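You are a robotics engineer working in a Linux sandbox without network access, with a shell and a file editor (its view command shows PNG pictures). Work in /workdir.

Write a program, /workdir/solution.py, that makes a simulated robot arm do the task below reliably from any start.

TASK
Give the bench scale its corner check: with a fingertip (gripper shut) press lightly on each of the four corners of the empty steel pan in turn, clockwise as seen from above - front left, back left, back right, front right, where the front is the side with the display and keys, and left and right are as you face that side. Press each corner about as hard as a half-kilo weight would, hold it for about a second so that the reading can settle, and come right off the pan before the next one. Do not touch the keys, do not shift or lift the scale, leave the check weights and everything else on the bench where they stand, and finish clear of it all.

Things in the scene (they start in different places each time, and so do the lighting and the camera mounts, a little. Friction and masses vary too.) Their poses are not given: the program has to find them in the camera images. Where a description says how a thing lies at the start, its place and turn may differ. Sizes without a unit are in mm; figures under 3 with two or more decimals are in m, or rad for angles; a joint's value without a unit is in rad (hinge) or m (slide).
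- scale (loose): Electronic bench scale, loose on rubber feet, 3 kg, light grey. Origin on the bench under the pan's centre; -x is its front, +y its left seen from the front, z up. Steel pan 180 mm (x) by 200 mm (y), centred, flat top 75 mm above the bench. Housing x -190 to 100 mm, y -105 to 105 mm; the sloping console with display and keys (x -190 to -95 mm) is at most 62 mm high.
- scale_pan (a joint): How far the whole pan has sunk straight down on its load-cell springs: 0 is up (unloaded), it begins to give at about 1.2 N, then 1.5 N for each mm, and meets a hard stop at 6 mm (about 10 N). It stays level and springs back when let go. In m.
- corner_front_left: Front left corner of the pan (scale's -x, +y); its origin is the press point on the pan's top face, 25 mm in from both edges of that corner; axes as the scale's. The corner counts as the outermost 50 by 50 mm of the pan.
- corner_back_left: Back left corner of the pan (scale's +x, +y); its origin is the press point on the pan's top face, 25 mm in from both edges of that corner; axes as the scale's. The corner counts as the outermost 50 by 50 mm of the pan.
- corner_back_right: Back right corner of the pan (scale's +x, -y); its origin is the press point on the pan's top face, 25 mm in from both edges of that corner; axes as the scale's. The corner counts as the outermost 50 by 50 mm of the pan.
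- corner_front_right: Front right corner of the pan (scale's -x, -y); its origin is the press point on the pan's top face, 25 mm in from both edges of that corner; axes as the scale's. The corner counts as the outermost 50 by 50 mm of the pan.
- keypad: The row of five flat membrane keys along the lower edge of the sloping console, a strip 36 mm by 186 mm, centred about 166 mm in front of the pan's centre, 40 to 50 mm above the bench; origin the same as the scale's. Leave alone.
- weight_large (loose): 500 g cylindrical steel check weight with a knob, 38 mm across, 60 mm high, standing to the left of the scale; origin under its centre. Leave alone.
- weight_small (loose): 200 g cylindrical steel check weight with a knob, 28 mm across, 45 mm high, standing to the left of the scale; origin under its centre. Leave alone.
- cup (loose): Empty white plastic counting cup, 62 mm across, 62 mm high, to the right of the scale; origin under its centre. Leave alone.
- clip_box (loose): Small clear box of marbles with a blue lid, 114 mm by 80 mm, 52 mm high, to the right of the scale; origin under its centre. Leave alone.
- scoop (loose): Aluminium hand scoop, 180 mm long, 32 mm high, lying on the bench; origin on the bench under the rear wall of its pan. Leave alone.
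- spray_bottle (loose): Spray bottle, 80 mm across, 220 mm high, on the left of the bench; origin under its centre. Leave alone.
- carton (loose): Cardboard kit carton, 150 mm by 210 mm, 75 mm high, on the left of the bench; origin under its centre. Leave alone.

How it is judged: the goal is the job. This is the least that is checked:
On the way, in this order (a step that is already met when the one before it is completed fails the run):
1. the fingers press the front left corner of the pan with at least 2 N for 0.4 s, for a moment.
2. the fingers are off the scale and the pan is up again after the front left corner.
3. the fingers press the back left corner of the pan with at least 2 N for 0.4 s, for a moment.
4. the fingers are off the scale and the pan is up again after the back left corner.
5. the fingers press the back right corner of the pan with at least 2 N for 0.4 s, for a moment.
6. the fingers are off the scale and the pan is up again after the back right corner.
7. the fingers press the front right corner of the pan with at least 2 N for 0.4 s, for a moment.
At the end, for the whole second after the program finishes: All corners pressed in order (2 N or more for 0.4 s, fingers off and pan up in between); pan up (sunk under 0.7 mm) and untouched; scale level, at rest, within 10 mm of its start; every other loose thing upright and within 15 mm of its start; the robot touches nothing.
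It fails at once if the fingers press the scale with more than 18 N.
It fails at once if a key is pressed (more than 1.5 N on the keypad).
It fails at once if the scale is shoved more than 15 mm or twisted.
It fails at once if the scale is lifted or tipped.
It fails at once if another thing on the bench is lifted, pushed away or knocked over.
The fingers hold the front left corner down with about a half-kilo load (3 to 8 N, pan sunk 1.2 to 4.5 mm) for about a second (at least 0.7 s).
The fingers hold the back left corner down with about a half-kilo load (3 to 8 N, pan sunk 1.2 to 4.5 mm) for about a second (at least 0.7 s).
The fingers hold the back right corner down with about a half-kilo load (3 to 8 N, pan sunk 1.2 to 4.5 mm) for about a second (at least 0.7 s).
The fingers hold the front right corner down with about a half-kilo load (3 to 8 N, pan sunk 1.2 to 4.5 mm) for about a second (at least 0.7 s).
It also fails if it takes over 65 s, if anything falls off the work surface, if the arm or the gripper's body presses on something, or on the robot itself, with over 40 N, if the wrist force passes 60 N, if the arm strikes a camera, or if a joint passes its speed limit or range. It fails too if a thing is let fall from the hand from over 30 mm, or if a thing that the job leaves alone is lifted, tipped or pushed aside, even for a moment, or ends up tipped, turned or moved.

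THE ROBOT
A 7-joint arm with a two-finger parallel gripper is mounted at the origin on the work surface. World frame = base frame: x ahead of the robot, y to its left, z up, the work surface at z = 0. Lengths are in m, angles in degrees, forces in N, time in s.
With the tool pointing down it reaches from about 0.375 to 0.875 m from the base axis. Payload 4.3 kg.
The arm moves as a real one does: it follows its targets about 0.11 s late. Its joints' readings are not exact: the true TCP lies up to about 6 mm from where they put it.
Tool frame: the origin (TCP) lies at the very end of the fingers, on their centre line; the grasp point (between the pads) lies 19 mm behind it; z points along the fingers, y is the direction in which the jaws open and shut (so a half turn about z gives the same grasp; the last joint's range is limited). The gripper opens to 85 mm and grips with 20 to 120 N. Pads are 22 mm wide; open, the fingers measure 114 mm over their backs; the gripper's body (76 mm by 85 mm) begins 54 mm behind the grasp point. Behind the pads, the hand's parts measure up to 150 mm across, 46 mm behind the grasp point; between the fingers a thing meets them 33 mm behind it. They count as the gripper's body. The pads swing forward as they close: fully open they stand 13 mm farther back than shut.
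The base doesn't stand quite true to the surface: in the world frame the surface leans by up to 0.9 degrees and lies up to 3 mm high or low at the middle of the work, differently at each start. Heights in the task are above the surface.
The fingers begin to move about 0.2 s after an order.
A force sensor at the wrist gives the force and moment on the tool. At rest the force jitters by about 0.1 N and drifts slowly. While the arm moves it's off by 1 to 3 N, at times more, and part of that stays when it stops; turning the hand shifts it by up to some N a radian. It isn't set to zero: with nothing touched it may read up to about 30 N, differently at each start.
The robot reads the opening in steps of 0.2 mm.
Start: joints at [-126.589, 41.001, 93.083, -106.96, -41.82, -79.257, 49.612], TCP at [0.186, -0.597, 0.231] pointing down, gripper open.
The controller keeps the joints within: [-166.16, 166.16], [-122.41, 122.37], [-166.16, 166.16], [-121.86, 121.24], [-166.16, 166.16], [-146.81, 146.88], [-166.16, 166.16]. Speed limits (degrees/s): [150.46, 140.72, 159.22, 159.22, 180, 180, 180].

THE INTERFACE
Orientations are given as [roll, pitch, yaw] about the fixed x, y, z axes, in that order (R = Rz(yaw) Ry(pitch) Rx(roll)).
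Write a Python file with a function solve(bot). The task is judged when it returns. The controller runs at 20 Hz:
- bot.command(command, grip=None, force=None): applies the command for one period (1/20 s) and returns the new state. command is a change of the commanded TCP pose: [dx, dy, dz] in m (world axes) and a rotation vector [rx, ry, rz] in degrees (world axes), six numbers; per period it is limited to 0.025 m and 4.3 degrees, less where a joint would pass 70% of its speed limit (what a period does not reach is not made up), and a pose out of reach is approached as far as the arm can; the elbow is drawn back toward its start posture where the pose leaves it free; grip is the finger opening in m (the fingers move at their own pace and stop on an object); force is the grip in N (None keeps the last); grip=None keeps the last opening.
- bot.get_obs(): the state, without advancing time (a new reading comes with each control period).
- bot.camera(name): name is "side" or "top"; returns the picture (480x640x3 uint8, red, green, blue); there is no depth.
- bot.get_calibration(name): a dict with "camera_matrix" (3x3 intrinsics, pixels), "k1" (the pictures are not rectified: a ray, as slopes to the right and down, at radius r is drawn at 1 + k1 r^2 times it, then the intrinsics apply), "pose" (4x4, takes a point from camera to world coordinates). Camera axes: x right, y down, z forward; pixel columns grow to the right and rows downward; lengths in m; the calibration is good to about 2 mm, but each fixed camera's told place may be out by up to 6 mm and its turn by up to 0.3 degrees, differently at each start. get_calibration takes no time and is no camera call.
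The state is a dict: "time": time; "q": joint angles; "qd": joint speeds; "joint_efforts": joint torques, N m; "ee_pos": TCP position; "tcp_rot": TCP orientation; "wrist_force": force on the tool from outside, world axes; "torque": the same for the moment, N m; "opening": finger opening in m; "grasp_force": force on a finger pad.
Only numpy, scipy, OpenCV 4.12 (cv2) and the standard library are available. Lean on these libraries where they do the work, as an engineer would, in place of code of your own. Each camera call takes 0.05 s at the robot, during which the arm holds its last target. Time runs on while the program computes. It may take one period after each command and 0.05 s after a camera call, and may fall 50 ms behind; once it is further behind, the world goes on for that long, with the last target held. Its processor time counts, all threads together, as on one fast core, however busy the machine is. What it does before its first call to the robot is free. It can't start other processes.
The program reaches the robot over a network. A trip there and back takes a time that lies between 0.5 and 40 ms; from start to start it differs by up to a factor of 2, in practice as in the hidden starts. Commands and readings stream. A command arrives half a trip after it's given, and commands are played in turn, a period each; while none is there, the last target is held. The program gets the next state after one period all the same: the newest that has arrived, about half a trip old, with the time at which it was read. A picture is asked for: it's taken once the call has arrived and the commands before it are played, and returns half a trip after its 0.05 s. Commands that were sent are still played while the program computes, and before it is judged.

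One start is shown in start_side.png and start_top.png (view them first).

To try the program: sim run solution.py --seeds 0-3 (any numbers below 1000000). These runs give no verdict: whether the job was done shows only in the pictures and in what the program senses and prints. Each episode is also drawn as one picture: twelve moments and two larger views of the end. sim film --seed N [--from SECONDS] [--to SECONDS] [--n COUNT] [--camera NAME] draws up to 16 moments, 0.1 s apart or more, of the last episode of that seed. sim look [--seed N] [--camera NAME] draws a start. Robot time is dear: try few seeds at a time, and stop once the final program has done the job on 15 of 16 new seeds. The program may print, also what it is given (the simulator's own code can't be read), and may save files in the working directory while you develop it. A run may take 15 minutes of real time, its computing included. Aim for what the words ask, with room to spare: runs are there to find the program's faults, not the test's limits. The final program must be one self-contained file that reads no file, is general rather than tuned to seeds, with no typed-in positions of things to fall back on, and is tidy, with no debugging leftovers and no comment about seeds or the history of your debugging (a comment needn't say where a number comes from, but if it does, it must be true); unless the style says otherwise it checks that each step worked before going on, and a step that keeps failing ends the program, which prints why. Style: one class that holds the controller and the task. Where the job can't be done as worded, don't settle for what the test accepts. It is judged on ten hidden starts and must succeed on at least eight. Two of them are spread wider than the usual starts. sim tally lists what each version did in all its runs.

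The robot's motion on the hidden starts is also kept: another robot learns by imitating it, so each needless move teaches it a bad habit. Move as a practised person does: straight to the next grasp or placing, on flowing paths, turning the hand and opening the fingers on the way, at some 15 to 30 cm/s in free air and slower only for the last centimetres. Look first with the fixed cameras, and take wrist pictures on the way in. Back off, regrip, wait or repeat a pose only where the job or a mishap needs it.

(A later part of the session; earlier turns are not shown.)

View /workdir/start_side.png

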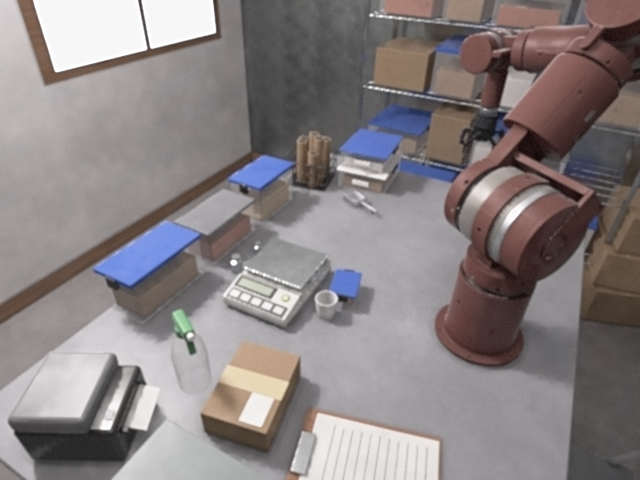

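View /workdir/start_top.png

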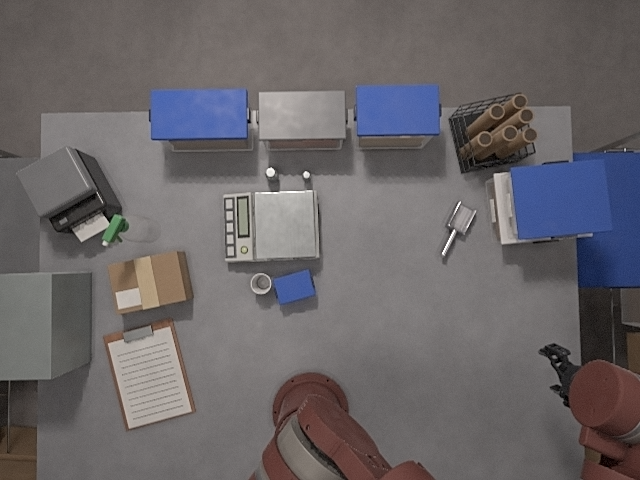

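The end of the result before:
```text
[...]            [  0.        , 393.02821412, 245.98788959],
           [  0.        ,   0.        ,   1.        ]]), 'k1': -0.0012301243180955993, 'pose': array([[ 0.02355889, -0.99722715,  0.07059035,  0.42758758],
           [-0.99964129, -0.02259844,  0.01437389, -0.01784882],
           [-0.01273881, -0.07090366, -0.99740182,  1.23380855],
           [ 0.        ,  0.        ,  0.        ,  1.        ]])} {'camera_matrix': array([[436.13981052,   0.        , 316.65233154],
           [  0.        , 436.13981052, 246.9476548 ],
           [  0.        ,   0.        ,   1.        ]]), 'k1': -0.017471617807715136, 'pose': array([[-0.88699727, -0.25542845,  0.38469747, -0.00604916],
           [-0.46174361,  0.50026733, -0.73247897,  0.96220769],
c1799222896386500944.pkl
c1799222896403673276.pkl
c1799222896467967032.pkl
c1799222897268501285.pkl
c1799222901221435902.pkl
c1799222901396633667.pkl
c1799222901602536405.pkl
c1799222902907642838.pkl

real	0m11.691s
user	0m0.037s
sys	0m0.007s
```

```bash
cd /workdir; cat > view.py <<'E'
import cv2,numpy as np,pickle,glob
def proj(cal,P):
    T=np.array(cal['pose']);K=np.array(cal['camera_matrix'])
    c=(P-T[:3,3])@T[:3,:3]; s=c[...,:2]/c[...,2:]
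    s=s*(1+cal['k1']*(s**2).sum(-1,keepdims=True))
    return s*[K[0,0],K[1,1]]+K[:2,2]
if __name__=='__main__':
  out=[]
  for f in sorted(glob.glob('data/c*.pkl')):
    d=pickle.load(open(f,'rb'))
    X,Y=np.meshgrid(np.arange(.9,.25,-.0015),np.arange(.4,-.4,-.0015),indexing='ij')
    uv=proj(d['top_cal'],np.stack([X,Y,X*0+.075],-1)).astype('f4')
    out.append(cv2.remap(d['top'],uv[...,0],uv[...,1],cv2.INTER_CUBIC)[...,::-1])
  out.append(out[0]*0)
  cv2.imwrite('m1.png',np.vstack([np.hstack(out[i:i+3]) for i in (0,3,6)]))
E
python3 view.py
```

View /workdir/m1.png

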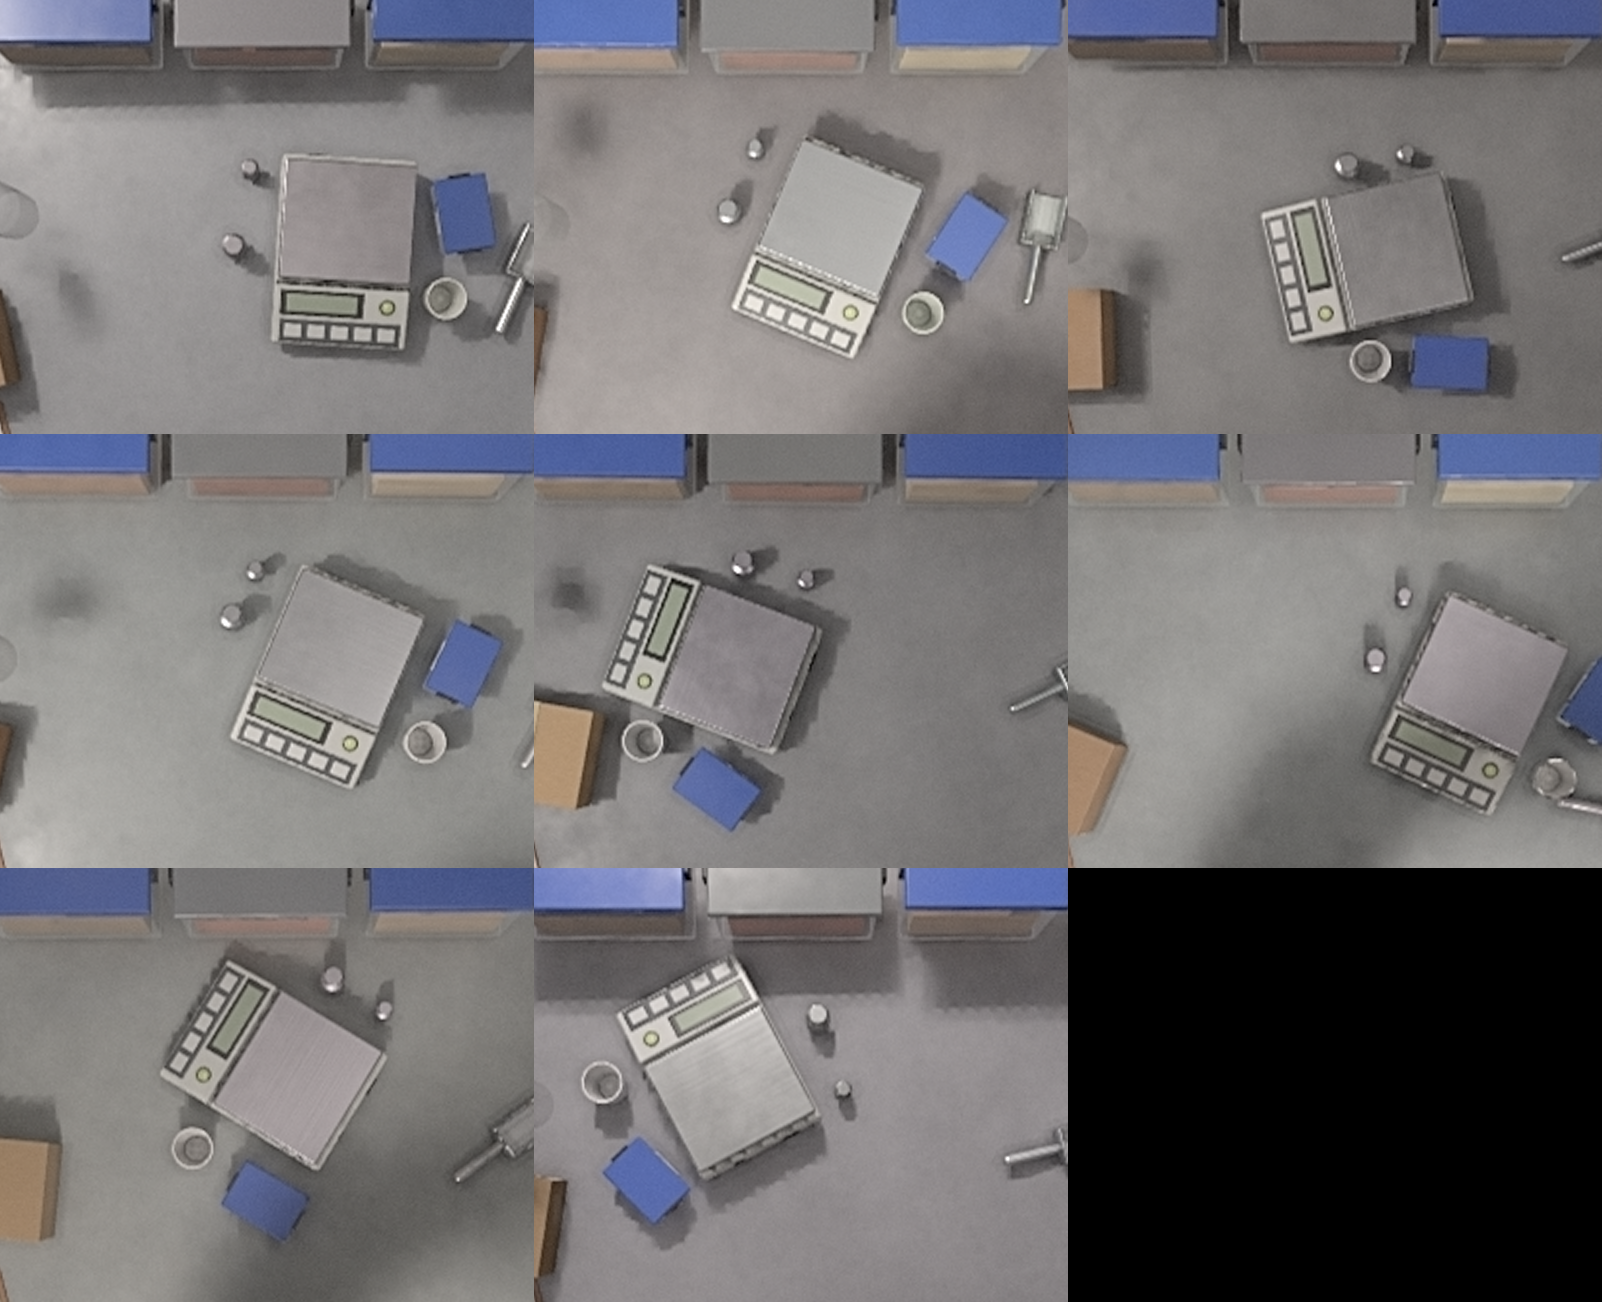

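```bash
cd /workdir; cat > avg.py <<'E'
from view import *
from scipy.optimize import minimize
D=[pickle.load(open(f,'rb')) for f in sorted(glob.glob('data/c*.pkl'))]
# pan centre px, and key-row centre px
h=[((347,220),(339,333)),((841,217),(798,321)),((1398,251),(1289,275)),((340,648),(297,756)),((741,665),(636,626)),((1483,673),(1430,777)),((299,1079),(204,1020)),((735,1092),(678,993))]
P=[]
for i,(c,k) in enumerate(h):
    o=np.array([i%3*534,i//3*434]);w=lambda p:np.array([.9-.0015*(p[1]-o[1]),.4-.0015*(p[0]-o[0])])
    d=w(c)-w(k);P.append([*w(c),np.arctan2(d[1],d[0])])
def rect(d,p,res,cam='top',xr=(.13,-.22),yr=(.13,-.13)):
    X,Y=np.meshgrid(np.arange(*xr,-res),np.arange(*yr,-res),indexing='ij')
    Z=np.where(X>-.092,.075,.045+.24*(X+.166))
    c,s=np.cos(p[2]),np.sin(p[2])
    uv=proj(d[cam+'_cal'],np.stack([p[0]+c*X-s*Y,p[1]+s*X+c*Y,Z],-1)).astype('f4')
    return cv2.remap(d[cam].astype('f4'),uv[...,0],uv[...,1],cv2.INTER_CUBIC)
def f(d,p):
    g=rect(d,p,.001,xr=(-.1,-.19),yr=(.1,-.1)).mean(-1);g-=g.mean();return g/np.linalg.norm(g)
for it in range(3):
    m=np.mean([f(d,p) for d,p in zip(D,P)],0)
    for i,d in enumerate(D):
        p0=np.array(P[i]);P[i]=minimize(lambda p:-(f(d,p)*m).sum(),p0,method='Nelder-Mead',options=dict(initial_simplex=np.vstack([p0,p0+np.diag([.002,.002,.02])]))).x
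print(np.array(P)*[1,1,57.3])
pickle.dump(P,open('data/P.pk','wb'))
A=np.mean([rect(d,p,.00033333) for d,p in zip(D,P)],0)
cv2.imwrite('m1.png',A[...,::-1]*1.15)
cv2.imwrite('m2.png',np.vstack([np.hstack([rect(d,p,.001,c)[...,::-1] for d,p in list(zip(D,P))[j:j+4]]) for j in (0,4) for c in ('top','side')]))
E
python3 avg.py
```

View /workdir/m1.png

View /workdir/m2.png

```text
[[ 5.70733259e-01 -1.23010780e-01 -3.99816802e+00]
 [ 5.75280815e-01 -6.16791503e-02 -2.32198861e+01]
 [ 5.24999492e-01 -9.44740448e-02 -7.78096074e+01]
 [ 5.80111734e-01 -1.13018593e-01 -2.34385986e+01]
 [ 5.49084230e-01  9.61248528e-02 -1.11609315e+02]
 [ 5.39718396e-01 -2.28457592e-01 -2.51955519e+01]
 [ 5.83772680e-01 -4.66336112e-02 -1.22012311e+02]
 [ 5.67609471e-01  1.10256700e-01 -1.52782720e+02]]
[ WARN:0@4.302] global loadsave.cpp:1063 imwrite_ Unsupported depth image for selected encoder is fallbacked to CV_8U.
```

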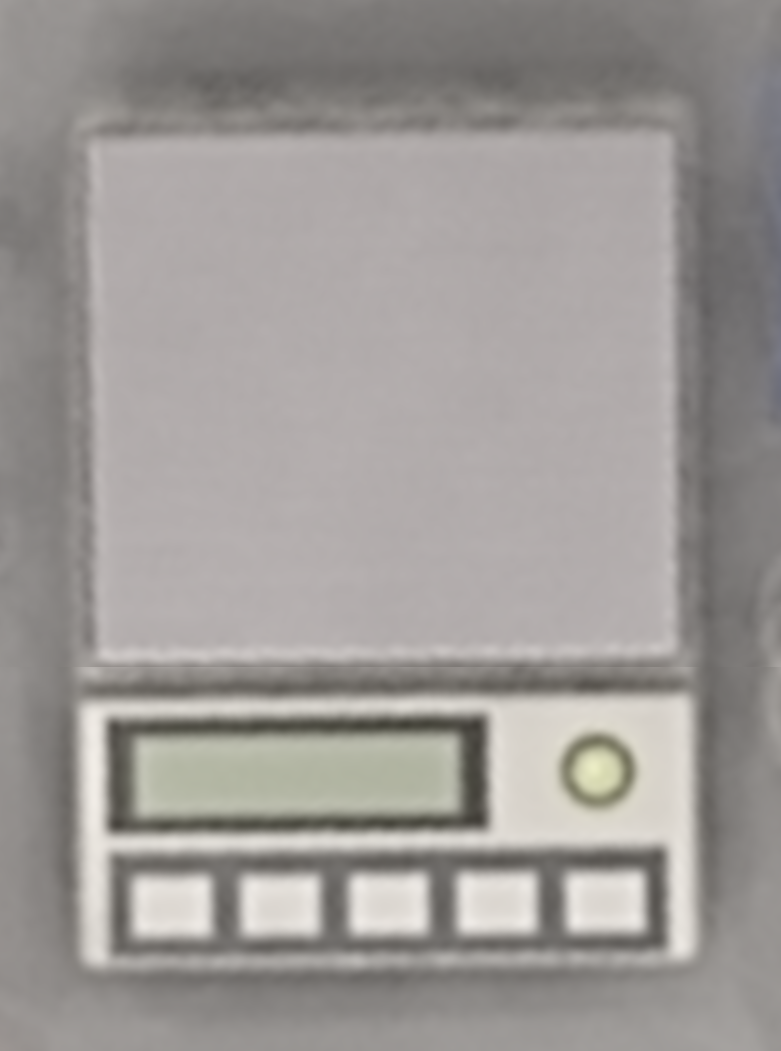

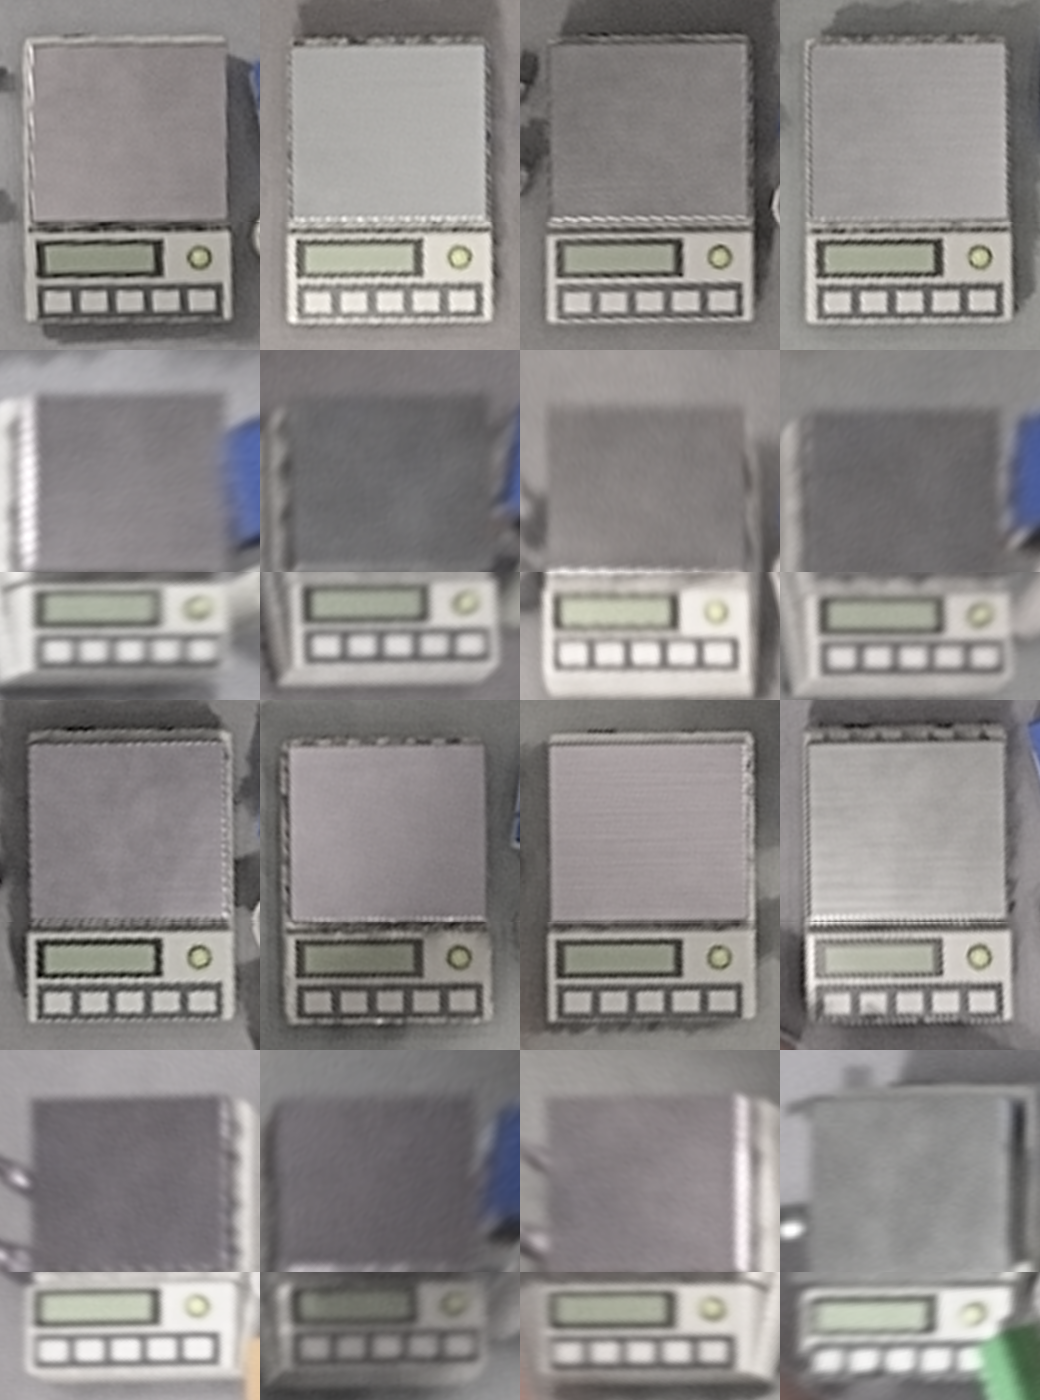

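```bash
cd /workdir; cat > solution.py <<'E'
"""Corner check of a bench scale: press the four corners of the pan in turn."""
import cv2
import numpy as np
from scipy.interpolate import BPoly
from scipy.optimize import minimize
from scipy.spatial.transform import Rotation

cv2.setNumThreads(1)

PERIOD = 0.05
UP = np.array([0.0, 0.0, 1.0])

# The scale, in its own frame (m, N).
PAN_TOP = 0.075
PAN_STIFFNESS = 1500.0
CORNERS = (("front left", -0.065, 0.075), ("back left", 0.065, 0.075),
           ("back right", 0.065, -0.075), ("front right", -0.065, -0.075))
CONSOLE_X, CONSOLE_HALF_SIZE = -0.144, (0.044, 0.101)
LOAD = 5.0


class StepFailed(Exception):
    """A step could not be done; the message says why."""


class CornerCheck:
    """Finds the scale by its console, then presses each corner by feel."""

    def __init__(self, bot):
        self.bot = bot
        self.drawing = self.draw_console()
        self.state = bot.get_obs()
        self.target = np.array(self.state["ee_pos"], float)
        self.turn = Rotation.from_euler("xyz", self.state["tcp_rot"], degrees=True)

    # ---- seeing

    @staticmethod
    def draw_console():
        """Grey-level drawing of the console from above: 1 mm a pixel, rows x, columns y."""
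        x, y = np.mgrid[-200:-89, -110:111]
        drawing = np.full(x.shape, 0.8, np.float32)

        def box(cx, cy, length, width, shade):
            drawing[(abs(x - cx) <= length / 2) & (abs(y - cy) <= width / 2)] = shade

        box(-168, 0, 34, 186, 0.33)
        for key_y in range(-72, 73, 36):
            box(-169, key_y, 20, 26, 0.82)
        box(-125, 30, 38, 126, 0.22)
        box(-126, 30, 26, 108, 0.62)
        from_bubble = np.hypot(x + 124, y + 70)
        drawing[from_bubble < 12.5] = 0.35
        drawing[from_bubble < 9] = 0.75
        return cv2.GaussianBlur(drawing, (0, 0), 2.0)

    def console_points(self, step):
        """A grid on the console's sloping face, in the scale's frame, and its drawn shades."""
        x, y = np.mgrid[-188:-100:step, -100:101:step]
        points = np.stack([x, y, 45 + 0.24 * (x + 166)], axis=-1) / 1000
        return points, self.drawing[x + 200, y + 110]

    @staticmethod
    def to_world(pose, points):
        """Points of the scale's frame in the world, for a pose (x, y, yaw)."""
        return points @ Rotation.from_euler("z", pose[2]).as_matrix().T + [pose[0], pose[1], 0]

    def look(self, name):
        grey = cv2.cvtColor(self.bot.camera(name), cv2.COLOR_RGB2GRAY).astype(np.float32)
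        return grey, self.bot.get_calibration(name)

    @staticmethod
    def shades_at(view, points):
        """The picture's grey levels at a grid of world points."""
        grey, calibration = view
        pose, matrix = np.asarray(calibration["pose"]), np.asarray(calibration["camera_matrix"])
        rays = (points - pose[:3, 3]) @ pose[:3, :3]
        slopes = rays[..., :2] / rays[..., 2:]
        slopes *= 1 + calibration["k1"] * (slopes ** 2).sum(axis=-1, keepdims=True)
        pixels = slopes * np.diag(matrix)[:2] + matrix[:2, 2]
        return cv2.remap(grey, pixels.astype(np.float32), None, cv2.INTER_LINEAR)

    def search(self, view):
        """Rough poses of the scale, best first: the drawing tried at every place and turn."""
        cell, half = 0.005, 26
        x, y = np.mgrid[0.15:1.0:cell, -0.65:0.65:cell]
        bench = self.shades_at(view, np.stack([x, y, np.full_like(x, 0.05)], axis=-1))
        bench = cv2.GaussianBlur(bench, (0, 0), 0.7)
        smooth = cv2.GaussianBlur(self.drawing, (0, 0), 3.5)
        dx, dy = np.mgrid[-half:half + 1, -half:half + 1] * cell
        found = []
        for yaw in np.radians(np.arange(0, 360, 6)):
            c, s = np.cos(yaw), np.sin(yaw)
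            along, across = c * dx + s * dy, c * dy - s * dx
            inside = (abs(along) < CONSOLE_HALF_SIZE[0]) & (abs(across) < CONSOLE_HALF_SIZE[1])
            pattern = cv2.remap(smooth, np.float32(across * 1000 + 110),
                                np.float32((along + CONSOLE_X) * 1000 + 200), cv2.INTER_LINEAR)
            scores = cv2.matchTemplate(bench, pattern, cv2.TM_CCOEFF_NORMED, mask=np.float32(inside))
            _, score, _, (col, row) = cv2.minMaxLoc(np.nan_to_num(scores, posinf=0, neginf=0))
            centre = row + half, col + half
            found.append((score, (x[centre] - c * CONSOLE_X, y[centre] - s * CONSOLE_X, yaw)))
        return [np.array(pose) for _, pose in sorted(found, reverse=True)]

    def refine(self, view, pose):
        """The best match of the drawing near a pose: (correlation, pose)."""
        points, shades = self.console_points(2)

        def mismatch(trial):
            seen = self.shades_at(view, self.to_world(trial, points))
            return -float(cv2.matchTemplate(seen, shades, cv2.TM_CCOEFF_NORMED)[0, 0])

        simplex = np.vstack([pose, pose + np.diag([0.004, 0.004, 0.03])])
        fit = minimize(mismatch, pose, method="Nelder-Mead",
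                       options={"initial_simplex": simplex, "xatol": 3e-4, "fatol": 1e-3})
        return -fit.fun, fit.x
E
cat > tv.py <<'E'
from view import *
import solution as S,time
class B:
    def __init__(s,d):s.d=d
    def get_obs(s):return s.d['obs']
    def camera(s,n):return s.d[n]
    def get_calibration(s,n):return s.d[n+'_cal']
np.set_printoptions(precision=1,suppress=True,linewidth=200)
for f in sorted(glob.glob('data/c*.pkl')):
    c=S.CornerCheck(B(pickle.load(open(f,'rb'))));t=time.process_time()
    v=c.look('top');r=c.search(v);t1=time.process_time()
    R=[c.refine(v,p) for p in r[:8]];s,p=max(R,key=lambda a:a[0])
    s2,p2=c.refine(c.look('side'),p)
    print([round(a[0],2) for a in R],p*[1e3,1e3,57.3],round(s2,2),(p2-p)*[1e3,1e3,57.3],round(t1-t,2),round(time.process_time()-t1,2))
E
python3 tv.py
```

```text
[np.float64(0.92), np.float64(0.92), np.float64(0.43), np.float64(0.43), np.float64(0.4), np.float64(0.58), np.float64(0.39), np.float64(0.37)] [ 568.3 -120.4  356.6] 0.8 [-0.4  1.4 -0. ] 0.37 0.45
[np.float64(0.96), np.float64(0.96), np.float64(0.96), np.float64(0.38), np.float64(0.37), np.float64(0.43), np.float64(0.37), np.float64(0.4)] [573.8 -58.8 337.3] 0.88 [ 3.  -8.5  0.5] 0.38 0.52
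[np.float64(0.96), np.float64(0.96), np.float64(0.96), np.float64(0.42), np.float64(0.45), np.float64(0.45), np.float64(0.4), np.float64(0.35)] [526.5 -91.7 282.7] 0.9 [ 0.4  4.5 -0.7] 0.38 0.45
[np.float64(0.96), np.float64(0.96), np.float64(0.96), np.float64(0.61), np.float64(0.43), np.float64(0.41), np.float64(0.41), np.float64(0.4)] [ 578.7 -110.   337.1] 0.86 [-7.8  2.8  0.1] 0.38 0.46
[np.float64(0.96), np.float64(0.96), np.float64(0.41), np.float64(0.37), np.float64(0.37), np.float64(0.96), np.float64(0.37), np.float64(0.38)] [551.7  97.8 248.8] 0.91 [ 3.3 -2.5  0.4] 0.38 0.48
[np.float64(0.94), np.float64(0.94), np.float64(0.44), np.float64(0.44), np.float64(0.44), np.float64(0.39), np.float64(0.41), np.float64(0.37)] [ 538.1 -225.6  335.2] 0.75 [5.9 2.6 0.6] 0.36 0.43
[np.float64(0.93), np.float64(0.93), np.float64(0.42), np.float64(0.43), np.float64(0.42), np.float64(0.4), np.float64(0.4), np.float64(0.4)] [586.6 -45.4 238.4] 0.83 [ 6.7 -2.1 -0.2] 0.39 0.45
[np.float64(0.44), np.float64(0.44), np.float64(0.81), np.float64(0.4), np.float64(0.44), np.float64(0.43), np.float64(0.42), np.float64(0.39)] [570.5 109.5 207.7] 0.67 [ 8.2 -1.1 -0.3] 0.38 0.49
```

```bash
cd /workdir; cat > t2.py <<'E'
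from tv import *
f=sorted(glob.glob('data/c*.pkl'))[-1];d=pickle.load(open(f,'rb'))
c=S.CornerCheck(B(d));v=c.look('top')
for p in c.search(v)[:8]: print(p*[1e3,1e3,57.3])
s,p=c.refine(v,np.array([.5705,.1095,207.7/57.3]))
pts,sh=c.console_points(1)
a=np.hstack([c.shades_at(v,c.to_world(p,pts)),sh*255])
a=cv2.resize(a,None,fx=3,fy=3)
b=cv2.resize(d['top'][130:290,170:370,::-1],(1206,964),interpolation=cv2.INTER_CUBIC)
cv2.imwrite('m1.png',np.vstack([np.dstack([a]*3).astype('u1'),b]))
E
python3 t2.py | tail -8
```

View /workdir/m1.png

```text
[810.  29.  90.]
[794.9  18.2  96. ]
[563.4 116.4 204. ]
[755. 106. 270.]
[785.1  10.9 102. ]
[830.1 338.2  84. ]
[691. 385. 180.]
[665.3  -2.  210. ]
```

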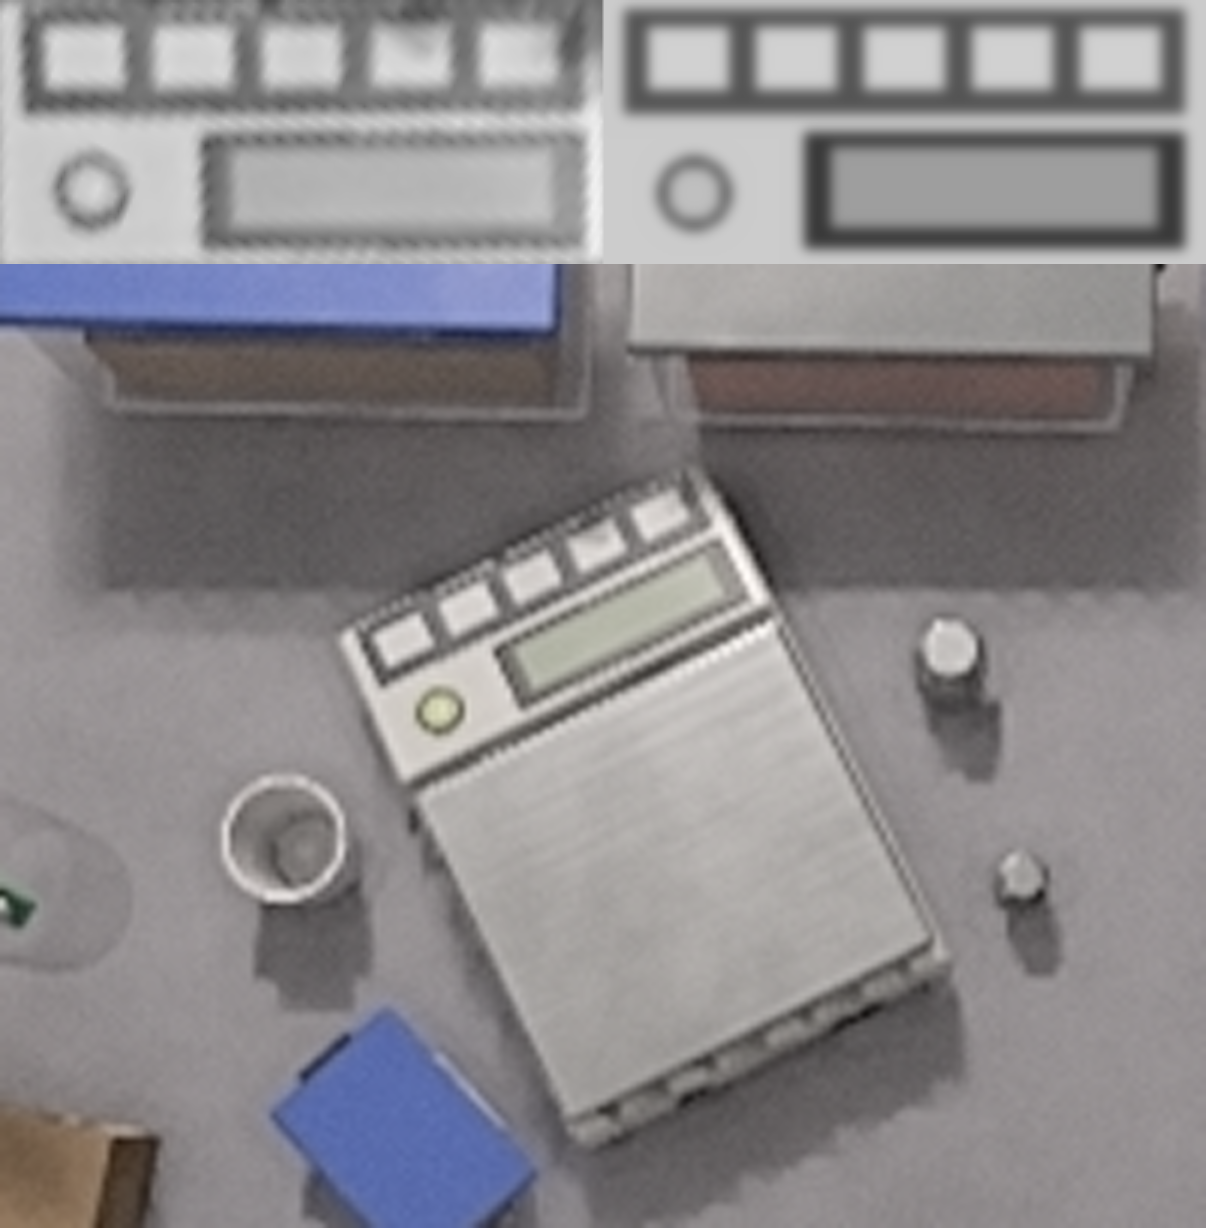

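```bash
cd /workdir; for s in $(seq 100 179); do echo $s; done | xargs -P4 -I{} sim look --seed {} --camera top | tail -2
python3 - <<'E'
s=open('solution.py').read()
a=s.index('    def search');
s=s[:a]+'''    @staticmethod
    def detail(grey, cell):
        """Fine detail at even contrast, so that shadow and glare matter little; cell in m."""
        fine = grey - cv2.GaussianBlur(grey, (0, 0), 0.008 / cell)
        contrast = np.sqrt(cv2.GaussianBlur(fine ** 2, (0, 0), 0.015 / cell))
        return fine / (contrast + 3.0)

    def turned_patterns(self):
        """The console's detail on the search grid, for every turn: (yaw, pattern)."""
        flat = self.detail(cv2.GaussianBlur(self.drawing, (0, 0), 2.5), 0.001)
        flat = flat[12:-11, 10:-10]
        dx, dy = np.mgrid[-PATTERN_HALF:PATTERN_HALF + 1, -PATTERN_HALF:PATTERN_HALF + 1] * CELL * 1000
        patterns = []
        for yaw in np.radians(np.arange(0, 360, 4)):
            c, s = np.cos(yaw), np.sin(yaw)
            rows, cols = c * dx + s * dy + flat.shape[0] // 2, c * dy - s * dx + flat.shape[1] // 2
            patterns.append((yaw, cv2.remap(flat, np.float32(cols), np.float32(rows), cv2.INTER_LINEAR)))
        return patterns

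    def search(self, view):
        """Rough poses of the scale, best first: the console tried at every place and turn."""
        x, y = np.mgrid[0.1:1.0:CELL, -0.65:0.65:CELL]
        bench = self.shades_at(view, np.stack([x, y, np.full_like(x, 0.05)], axis=-1))
        bench = self.detail(cv2.GaussianBlur(bench, (0, 0), 0.6), CELL)
        found = []
        for yaw, pattern in self.patterns:
            _, score, _, (col, row) = cv2.minMaxLoc(cv2.matchTemplate(bench, pattern, cv2.TM_CCORR))
            centre = row + PATTERN_HALF, col + PATTERN_HALF
            found.append((score, x[centre] - np.cos(yaw) * CONSOLE_X, y[centre] - np.sin(yaw) * CONSOLE_X, yaw))
        self.found=np.array(sorted(found, reverse=True))
        return np.array(sorted(found, reverse=True))[:, 1:]

    def refine(self, view, pose):
        """The best match of the drawing near a pose: (correlation, pose)."""
        points, shades = self.console_points(3)
        expected = self.detail(shades, 0.003)

        def mismatch(trial):
            seen = self.detail(self.shades_at(view, self.to_world(trial, points)), 0.003)
            return -float(cv2.matchTemplate(seen, expected, cv2.TM_CCOEFF_NORMED)[0, 0])

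        simplex = np.vstack([pose, pose + np.diag([0.004, 0.004, 0.03])])
        fit = minimize(mismatch, pose, method="Nelder-Mead",
                       options={"initial_simplex": simplex, "xatol": 5e-4, "fatol": 1e-3})
        return -fit.fun, fit.x
'''
s=s.replace("CONSOLE_X, CONSOLE_HALF_SIZE = -0.144, (0.044, 0.101)","CONSOLE_X = -0.144\nCELL, PATTERN_HALF = 0.005, 22")
s=s.replace("GaussianBlur(drawing, (0, 0), 2.0)","GaussianBlur(255 * drawing, (0, 0), 2.0)")
s=s.replace("        self.state = bot.get_obs()\n","        self.patterns = self.turned_patterns()\n        self.state = bot.get_obs()\n")
open('solution.py','w').write(s)
E
sed -i 's/r\[:8\]/r[:3]/' tv.py; python3 tv.py; ls pics | head -20
cat > t3.py <<'E'
import cv2,numpy as np,pickle,glob,re
import solution as S
class B:
    def __init__(s,d):s.d=d
    def get_obs(s):return s.d['obs']
    def camera(s,n):return s.d[n]
    def get_calibration(s,n):return s.d[n+'_cal']
from view import proj
np.set_printoptions(precision=0,suppress=True,linewidth=200)
d=pickle.load(open(sorted(glob.glob('data/c*.pkl'))[1],'rb'))
c=S.CornerCheck(B(d));T=[]
for f in sorted(glob.glob('pics/look_1[0-9][0-9]*')):
    im=cv2.imread(f);d['top']=im[...,::-1].copy();v=c.look('top');r=c.search(v)
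    s,p=c.refine(v,r[0]);F=c.found
    far=np.hypot(*(F[:,1:3]-p[:2]).T)>.05
    print(f,round(s,2),p*[1e3,1e3,57.3],round(F[far,0].max()/F[0,0],2),round(c.refine(v,F[far][0,1:])[0],2))
    uv=proj(d['top_cal'],c.to_world(p,np.array([[x,y,.075] for _,x,y in S.CORNERS])))
    for i,u in enumerate(uv):cv2.circle(im,tuple(u.round().astype(int)),2,(0,0,255) if i==0 else (0,255,0),-1)
    T.append(im[140:310,210:440])
cv2.imwrite('m1.png',np.vstack([np.hstack(T[i:i+8]) for i in range(0,80,8)]))
E
python3 t3.py
```

View /workdir/m1.png

```text
picture: /workdir/pics/look_85.png
picture: /workdir/pics/look_86.png
[np.float64(0.92), np.float64(0.92), np.float64(0.92)] [ 568.1 -120.6  356.5] 0.77 [-0.8  1.3 -0.1] 0.05 0.13
[np.float64(0.93), np.float64(0.93), np.float64(0.93)] [573.7 -58.8 337.2] 0.85 [ 3.  -8.6  0.6] 0.05 0.14
[np.float64(0.94), np.float64(0.94), np.float64(0.94)] [526.5 -91.4 282.7] 0.87 [ 0.7  4.6 -0.6] 0.05 0.13
[np.float64(0.95), np.float64(0.95), np.float64(0.95)] [ 578.4 -110.   337. ] 0.83 [-7.6  3.2  0.3] 0.05 0.15
[np.float64(0.95), np.float64(0.95), np.float64(0.95)] [551.7  98.  248.8] 0.9 [ 3.4 -2.5  0.4] 0.06 0.12
[np.float64(0.94), np.float64(0.94), np.float64(0.94)] [ 538.  -225.4  335.2] 0.7 [6.5 3.3 1. ] 0.05 0.16
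[np.float64(0.93), np.float64(0.93), np.float64(0.93)] [586.4 -45.1 238.3] 0.84 [ 6.5 -1.6 -0.2] 0.06 0.17
[np.float64(0.87), np.float64(0.87), np.float64(0.87)] [570.9 109.2 207.7] 0.66 [ 8.4 -1.1 -0.1] 0.06 0.1
look_1.png
look_10.png
look_11.png
look_12.png
look_13.png
look_14.png
look_15.png
look_16.png
look_17.png
look_18.png
look_19.png
look_2.png
look_20.png
look_21.png
look_22.png
look_23.png
look_24.png
look_25.png
look_26.png
look_27.png
Traceback (most recent call last):
  File "/workdir/t3.py", line 20, in <module>
    cv2.imwrite('m1.png',np.vstack([np.hstack(T[i:i+8]) for i in range(0,80,8)]))
                                    ~~~~~~~~~^^^^^^^^^^
ValueError: need at least one array to concatenate
```

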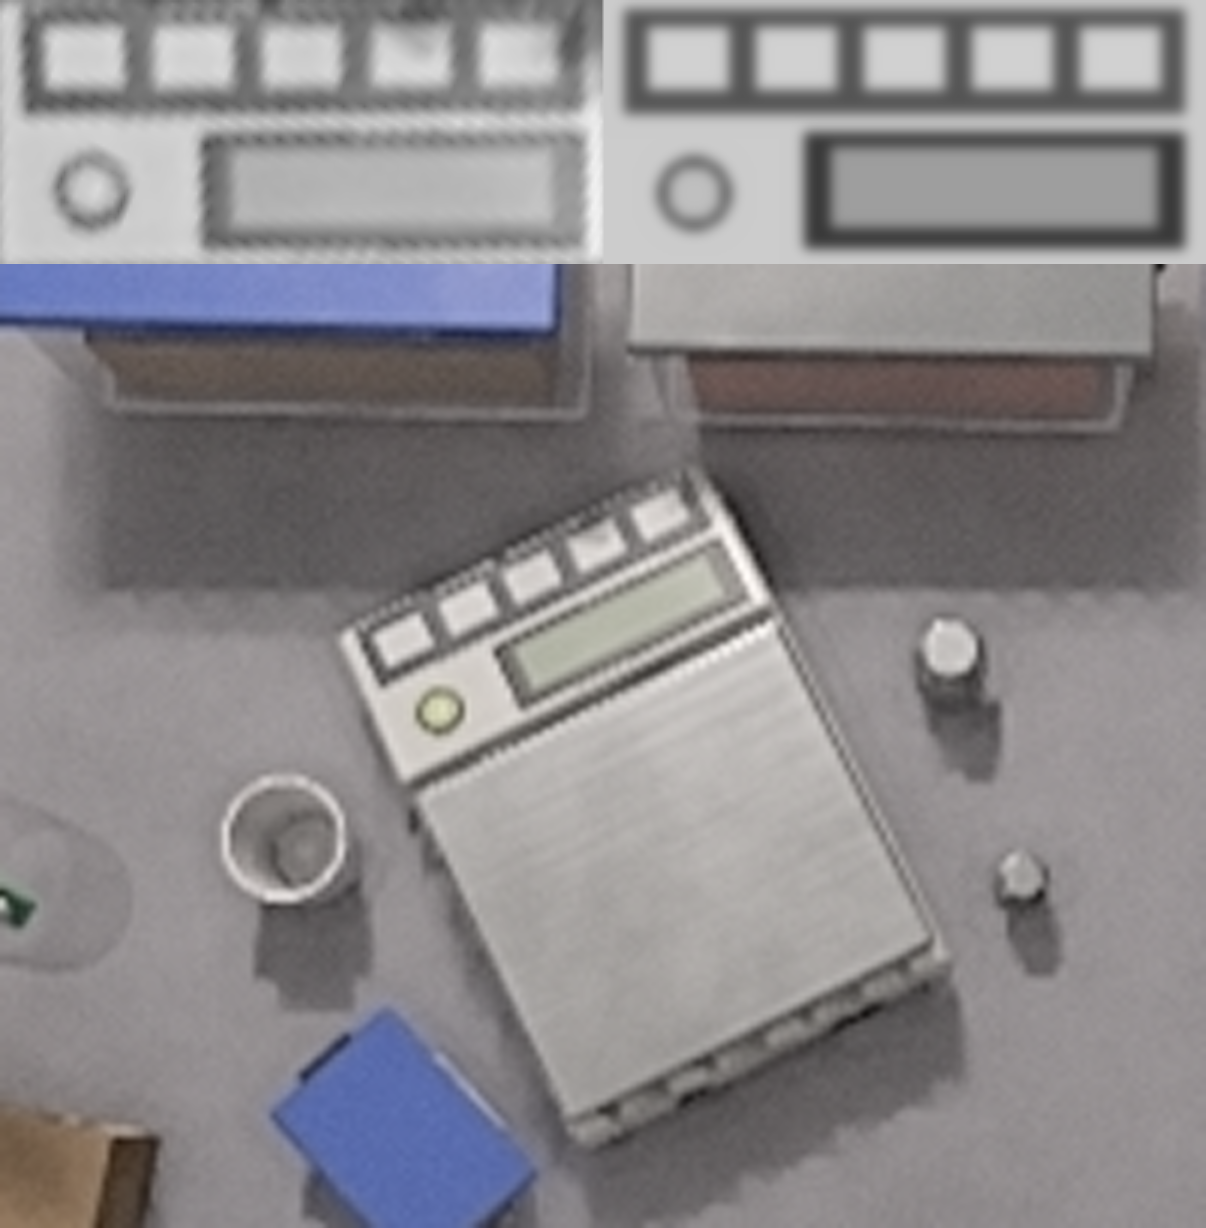

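```bash
cd /workdir; sed -i "s#sorted(glob.glob('pics/look_1\[0-9\]\[0-9\]\*'))#[f'pics/look_{i}.png' for i in range(7,87)]#" t3.py; python3 t3.py
```

View /workdir/m1.png

```text
pics/look_7.png 0.94 [526. 187.  41.] 0.61 0.7
pics/look_8.png 0.92 [ 586. -169.  355.] 0.59 0.66
pics/look_9.png 0.94 [600.  97. 313.] 0.54 0.64
pics/look_10.png 0.91 [566.   3. 352.] 0.64 0.58
pics/look_11.png 0.93 [552. 105. 312.] 0.53 0.58
pics/look_12.png 0.93 [516. 119. 264.] 0.64 0.6
pics/look_13.png 0.94 [ 471. -332.  222.] 0.56 0.7
pics/look_14.png 0.89 [625. 120.   7.] 0.7 0.64
pics/look_15.png 0.81 [529. -86. 187.] 0.65 0.43
pics/look_16.png 0.89 [601.  51. 171.] 0.49 0.54
pics/look_17.png 0.93 [569.  32. 292.] 0.49 0.55
pics/look_18.png 0.91 [555. 115. 256.] 0.52 0.48
pics/look_19.png 0.94 [573. 254.  66.] 0.48 0.49
pics/look_20.png 0.95 [532. -72.  49.] 0.63 0.67
pics/look_21.png 0.93 [ 609. -109.  301.] 0.52 0.68
pics/look_22.png 0.88 [537. 171. 192.] 0.58 0.48
pics/look_23.png 0.82 [589.  73. 314.] 0.67 0.6
pics/look_24.png 0.92 [534.  49. 270.] 0.59 0.56
pics/look_25.png 0.92 [565. 112. 131.] 0.6 0.63
pics/look_26.png 0.89 [614.  66. 265.] 0.48 0.54
pics/look_27.png 0.94 [ 508. -229.  279.] 0.61 0.65
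pics/look_28.png 0.92 [549. 262.  31.] 0.73 0.74
pics/look_29.png 0.94 [542. -63. 144.] 0.56 0.56
pics/look_30.png 0.9 [ 459. -247.  307.] 0.55 0.69
pics/look_31.png 0.95 [573. 158. 134.] 0.6 0.61
pics/look_32.png 0.93 [ 526. -108.  175.] 0.51 0.65
pics/look_33.png 0.91 [541. 137. 302.] 0.59 0.54
pics/look_34.png 0.96 [547.  71. 241.] 0.66 0.6
pics/look_35.png 0.93 [ 536. -160.  203.] 0.56 0.59
pics/look_36.png 0.93 [543. -90. 353.] 0.52 0.7
pics/look_37.png 0.9 [ 489. -195.  213.] 0.55 0.62
pics/look_38.png 0.93 [612. -79. 270.] 0.52 0.63
pics/look_39.png 0.93 [534.  42. 100.] 0.46 0.6
pics/look_40.png 0.93 [536. -87. 181.] 0.45 0.58
pics/look_41.png 0.92 [566.  84. 217.] 0.54 0.54
pics/look_42.png 0.95 [ 532. -161.  352.] 0.48 0.67
pics/look_43.png 0.94 [523. -63. 274.] 0.56 0.68
pics/look_44.png 0.83 [548. -43. 196.] 0.67 0.48
pics/look_45.png 0.94 [575. -62. 309.] 0.51 0.69
pics/look_46.png 0.95 [563.  21. 250.] 0.57 0.49
pics/look_47.png 0.91 [529.   2. 350.] 0.68 0.61
pics/look_48.png 0.94 [585.  37. 335.] 0.52 0.66
pics/look_49.png 0.93 [598. -53. 357.] 0.54 0.68
pics/look_50.png 0.86 [573. 165. 163.] 0.51 0.58
pics/look_51.png 0.95 [ 484. -236.  106.] 0.6 0.6
pics/look_52.png 0.95 [ 519. -103.  294.] 0.53 0.67
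pics/look_53.png 0.93 [ 511. -161.  198.] 0.61 0.51
pics/look_54.png 0.94 [534. 124. 201.] 0.52 0.56
pics/look_55.png 0.95 [479. 136.  22.] 0.57 0.58
pics/look_56.png 0.94 [ 463. -192.  161.] 0.62 0.47
pics/look_57.png 0.91 [556. -46. 354.] 0.6 0.56
pics/look_58.png 0.92 [ 426. -259.  173.] 0.49 0.6
pics/look_59.png 0.93 [605. -75. 323.] 0.56 0.57
pics/look_60.png 0.91 [507. -10.  80.] 0.57 0.61
pics/look_61.png 0.9 [526.   5. 168.] 0.62 0.54
pics/look_62.png 0.94 [485. -78.  59.] 0.53 0.58
pics/look_63.png 0.91 [ 461. -206.  239.] 0.59 0.57
pics/look_64.png 0.95 [521.  66. 354.] 0.58 0.68
pics/look_65.png 0.95 [543. 136.  49.] 0.6 0.63
pics/look_66.png 0.9 [ 515. -105.   14.] 0.59 0.58
pics/look_67.png 0.76 [556. -64. 139.] 0.61 0.39
pics/look_68.png 0.81 [ 502. -307.  194.] 0.65 0.47
pics/look_69.png 0.93 [564. -99. 163.] 0.55 0.58
pics/look_70.png 0.92 [608.  66. 347.] 0.59 0.63
pics/look_71.png 0.8 [544. 116.  -1.] 0.55 0.54
pics/look_72.png 0.93 [527. -21.  79.] 0.61 0.57
pics/look_73.png 0.93 [ 455. -165.   55.] 0.58 0.52
pics/look_74.png 0.93 [589. 142. 315.] 0.68 0.59
pics/look_75.png 0.94 [530.  48.  97.] 0.5 0.57
pics/look_76.png 0.93 [505.  99.  82.] 0.56 0.66
pics/look_77.png 0.92 [520. -98. 254.] 0.52 0.6
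pics/look_78.png 0.92 [593. 124. 202.] 0.57 0.61
pics/look_79.png 0.94 [563.  52. 311.] 0.5 0.65
pics/look_80.png 0.91 [498. -30. 264.] 0.64 0.58
pics/look_81.png 0.95 [540. 151. 329.] 0.54 0.6
pics/look_82.png 0.96 [539.  71. 121.] 0.59 0.56
pics/look_83.png 0.94 [527. -75. 182.] 0.54 0.66
pics/look_84.png 0.94 [ 524. -220.  193.] 0.53 0.54
pics/look_85.png 0.92 [540. 212.  12.] 0.46 0.57
pics/look_86.png 0.89 [ 563. -220.  310.] 0.52 0.51
```

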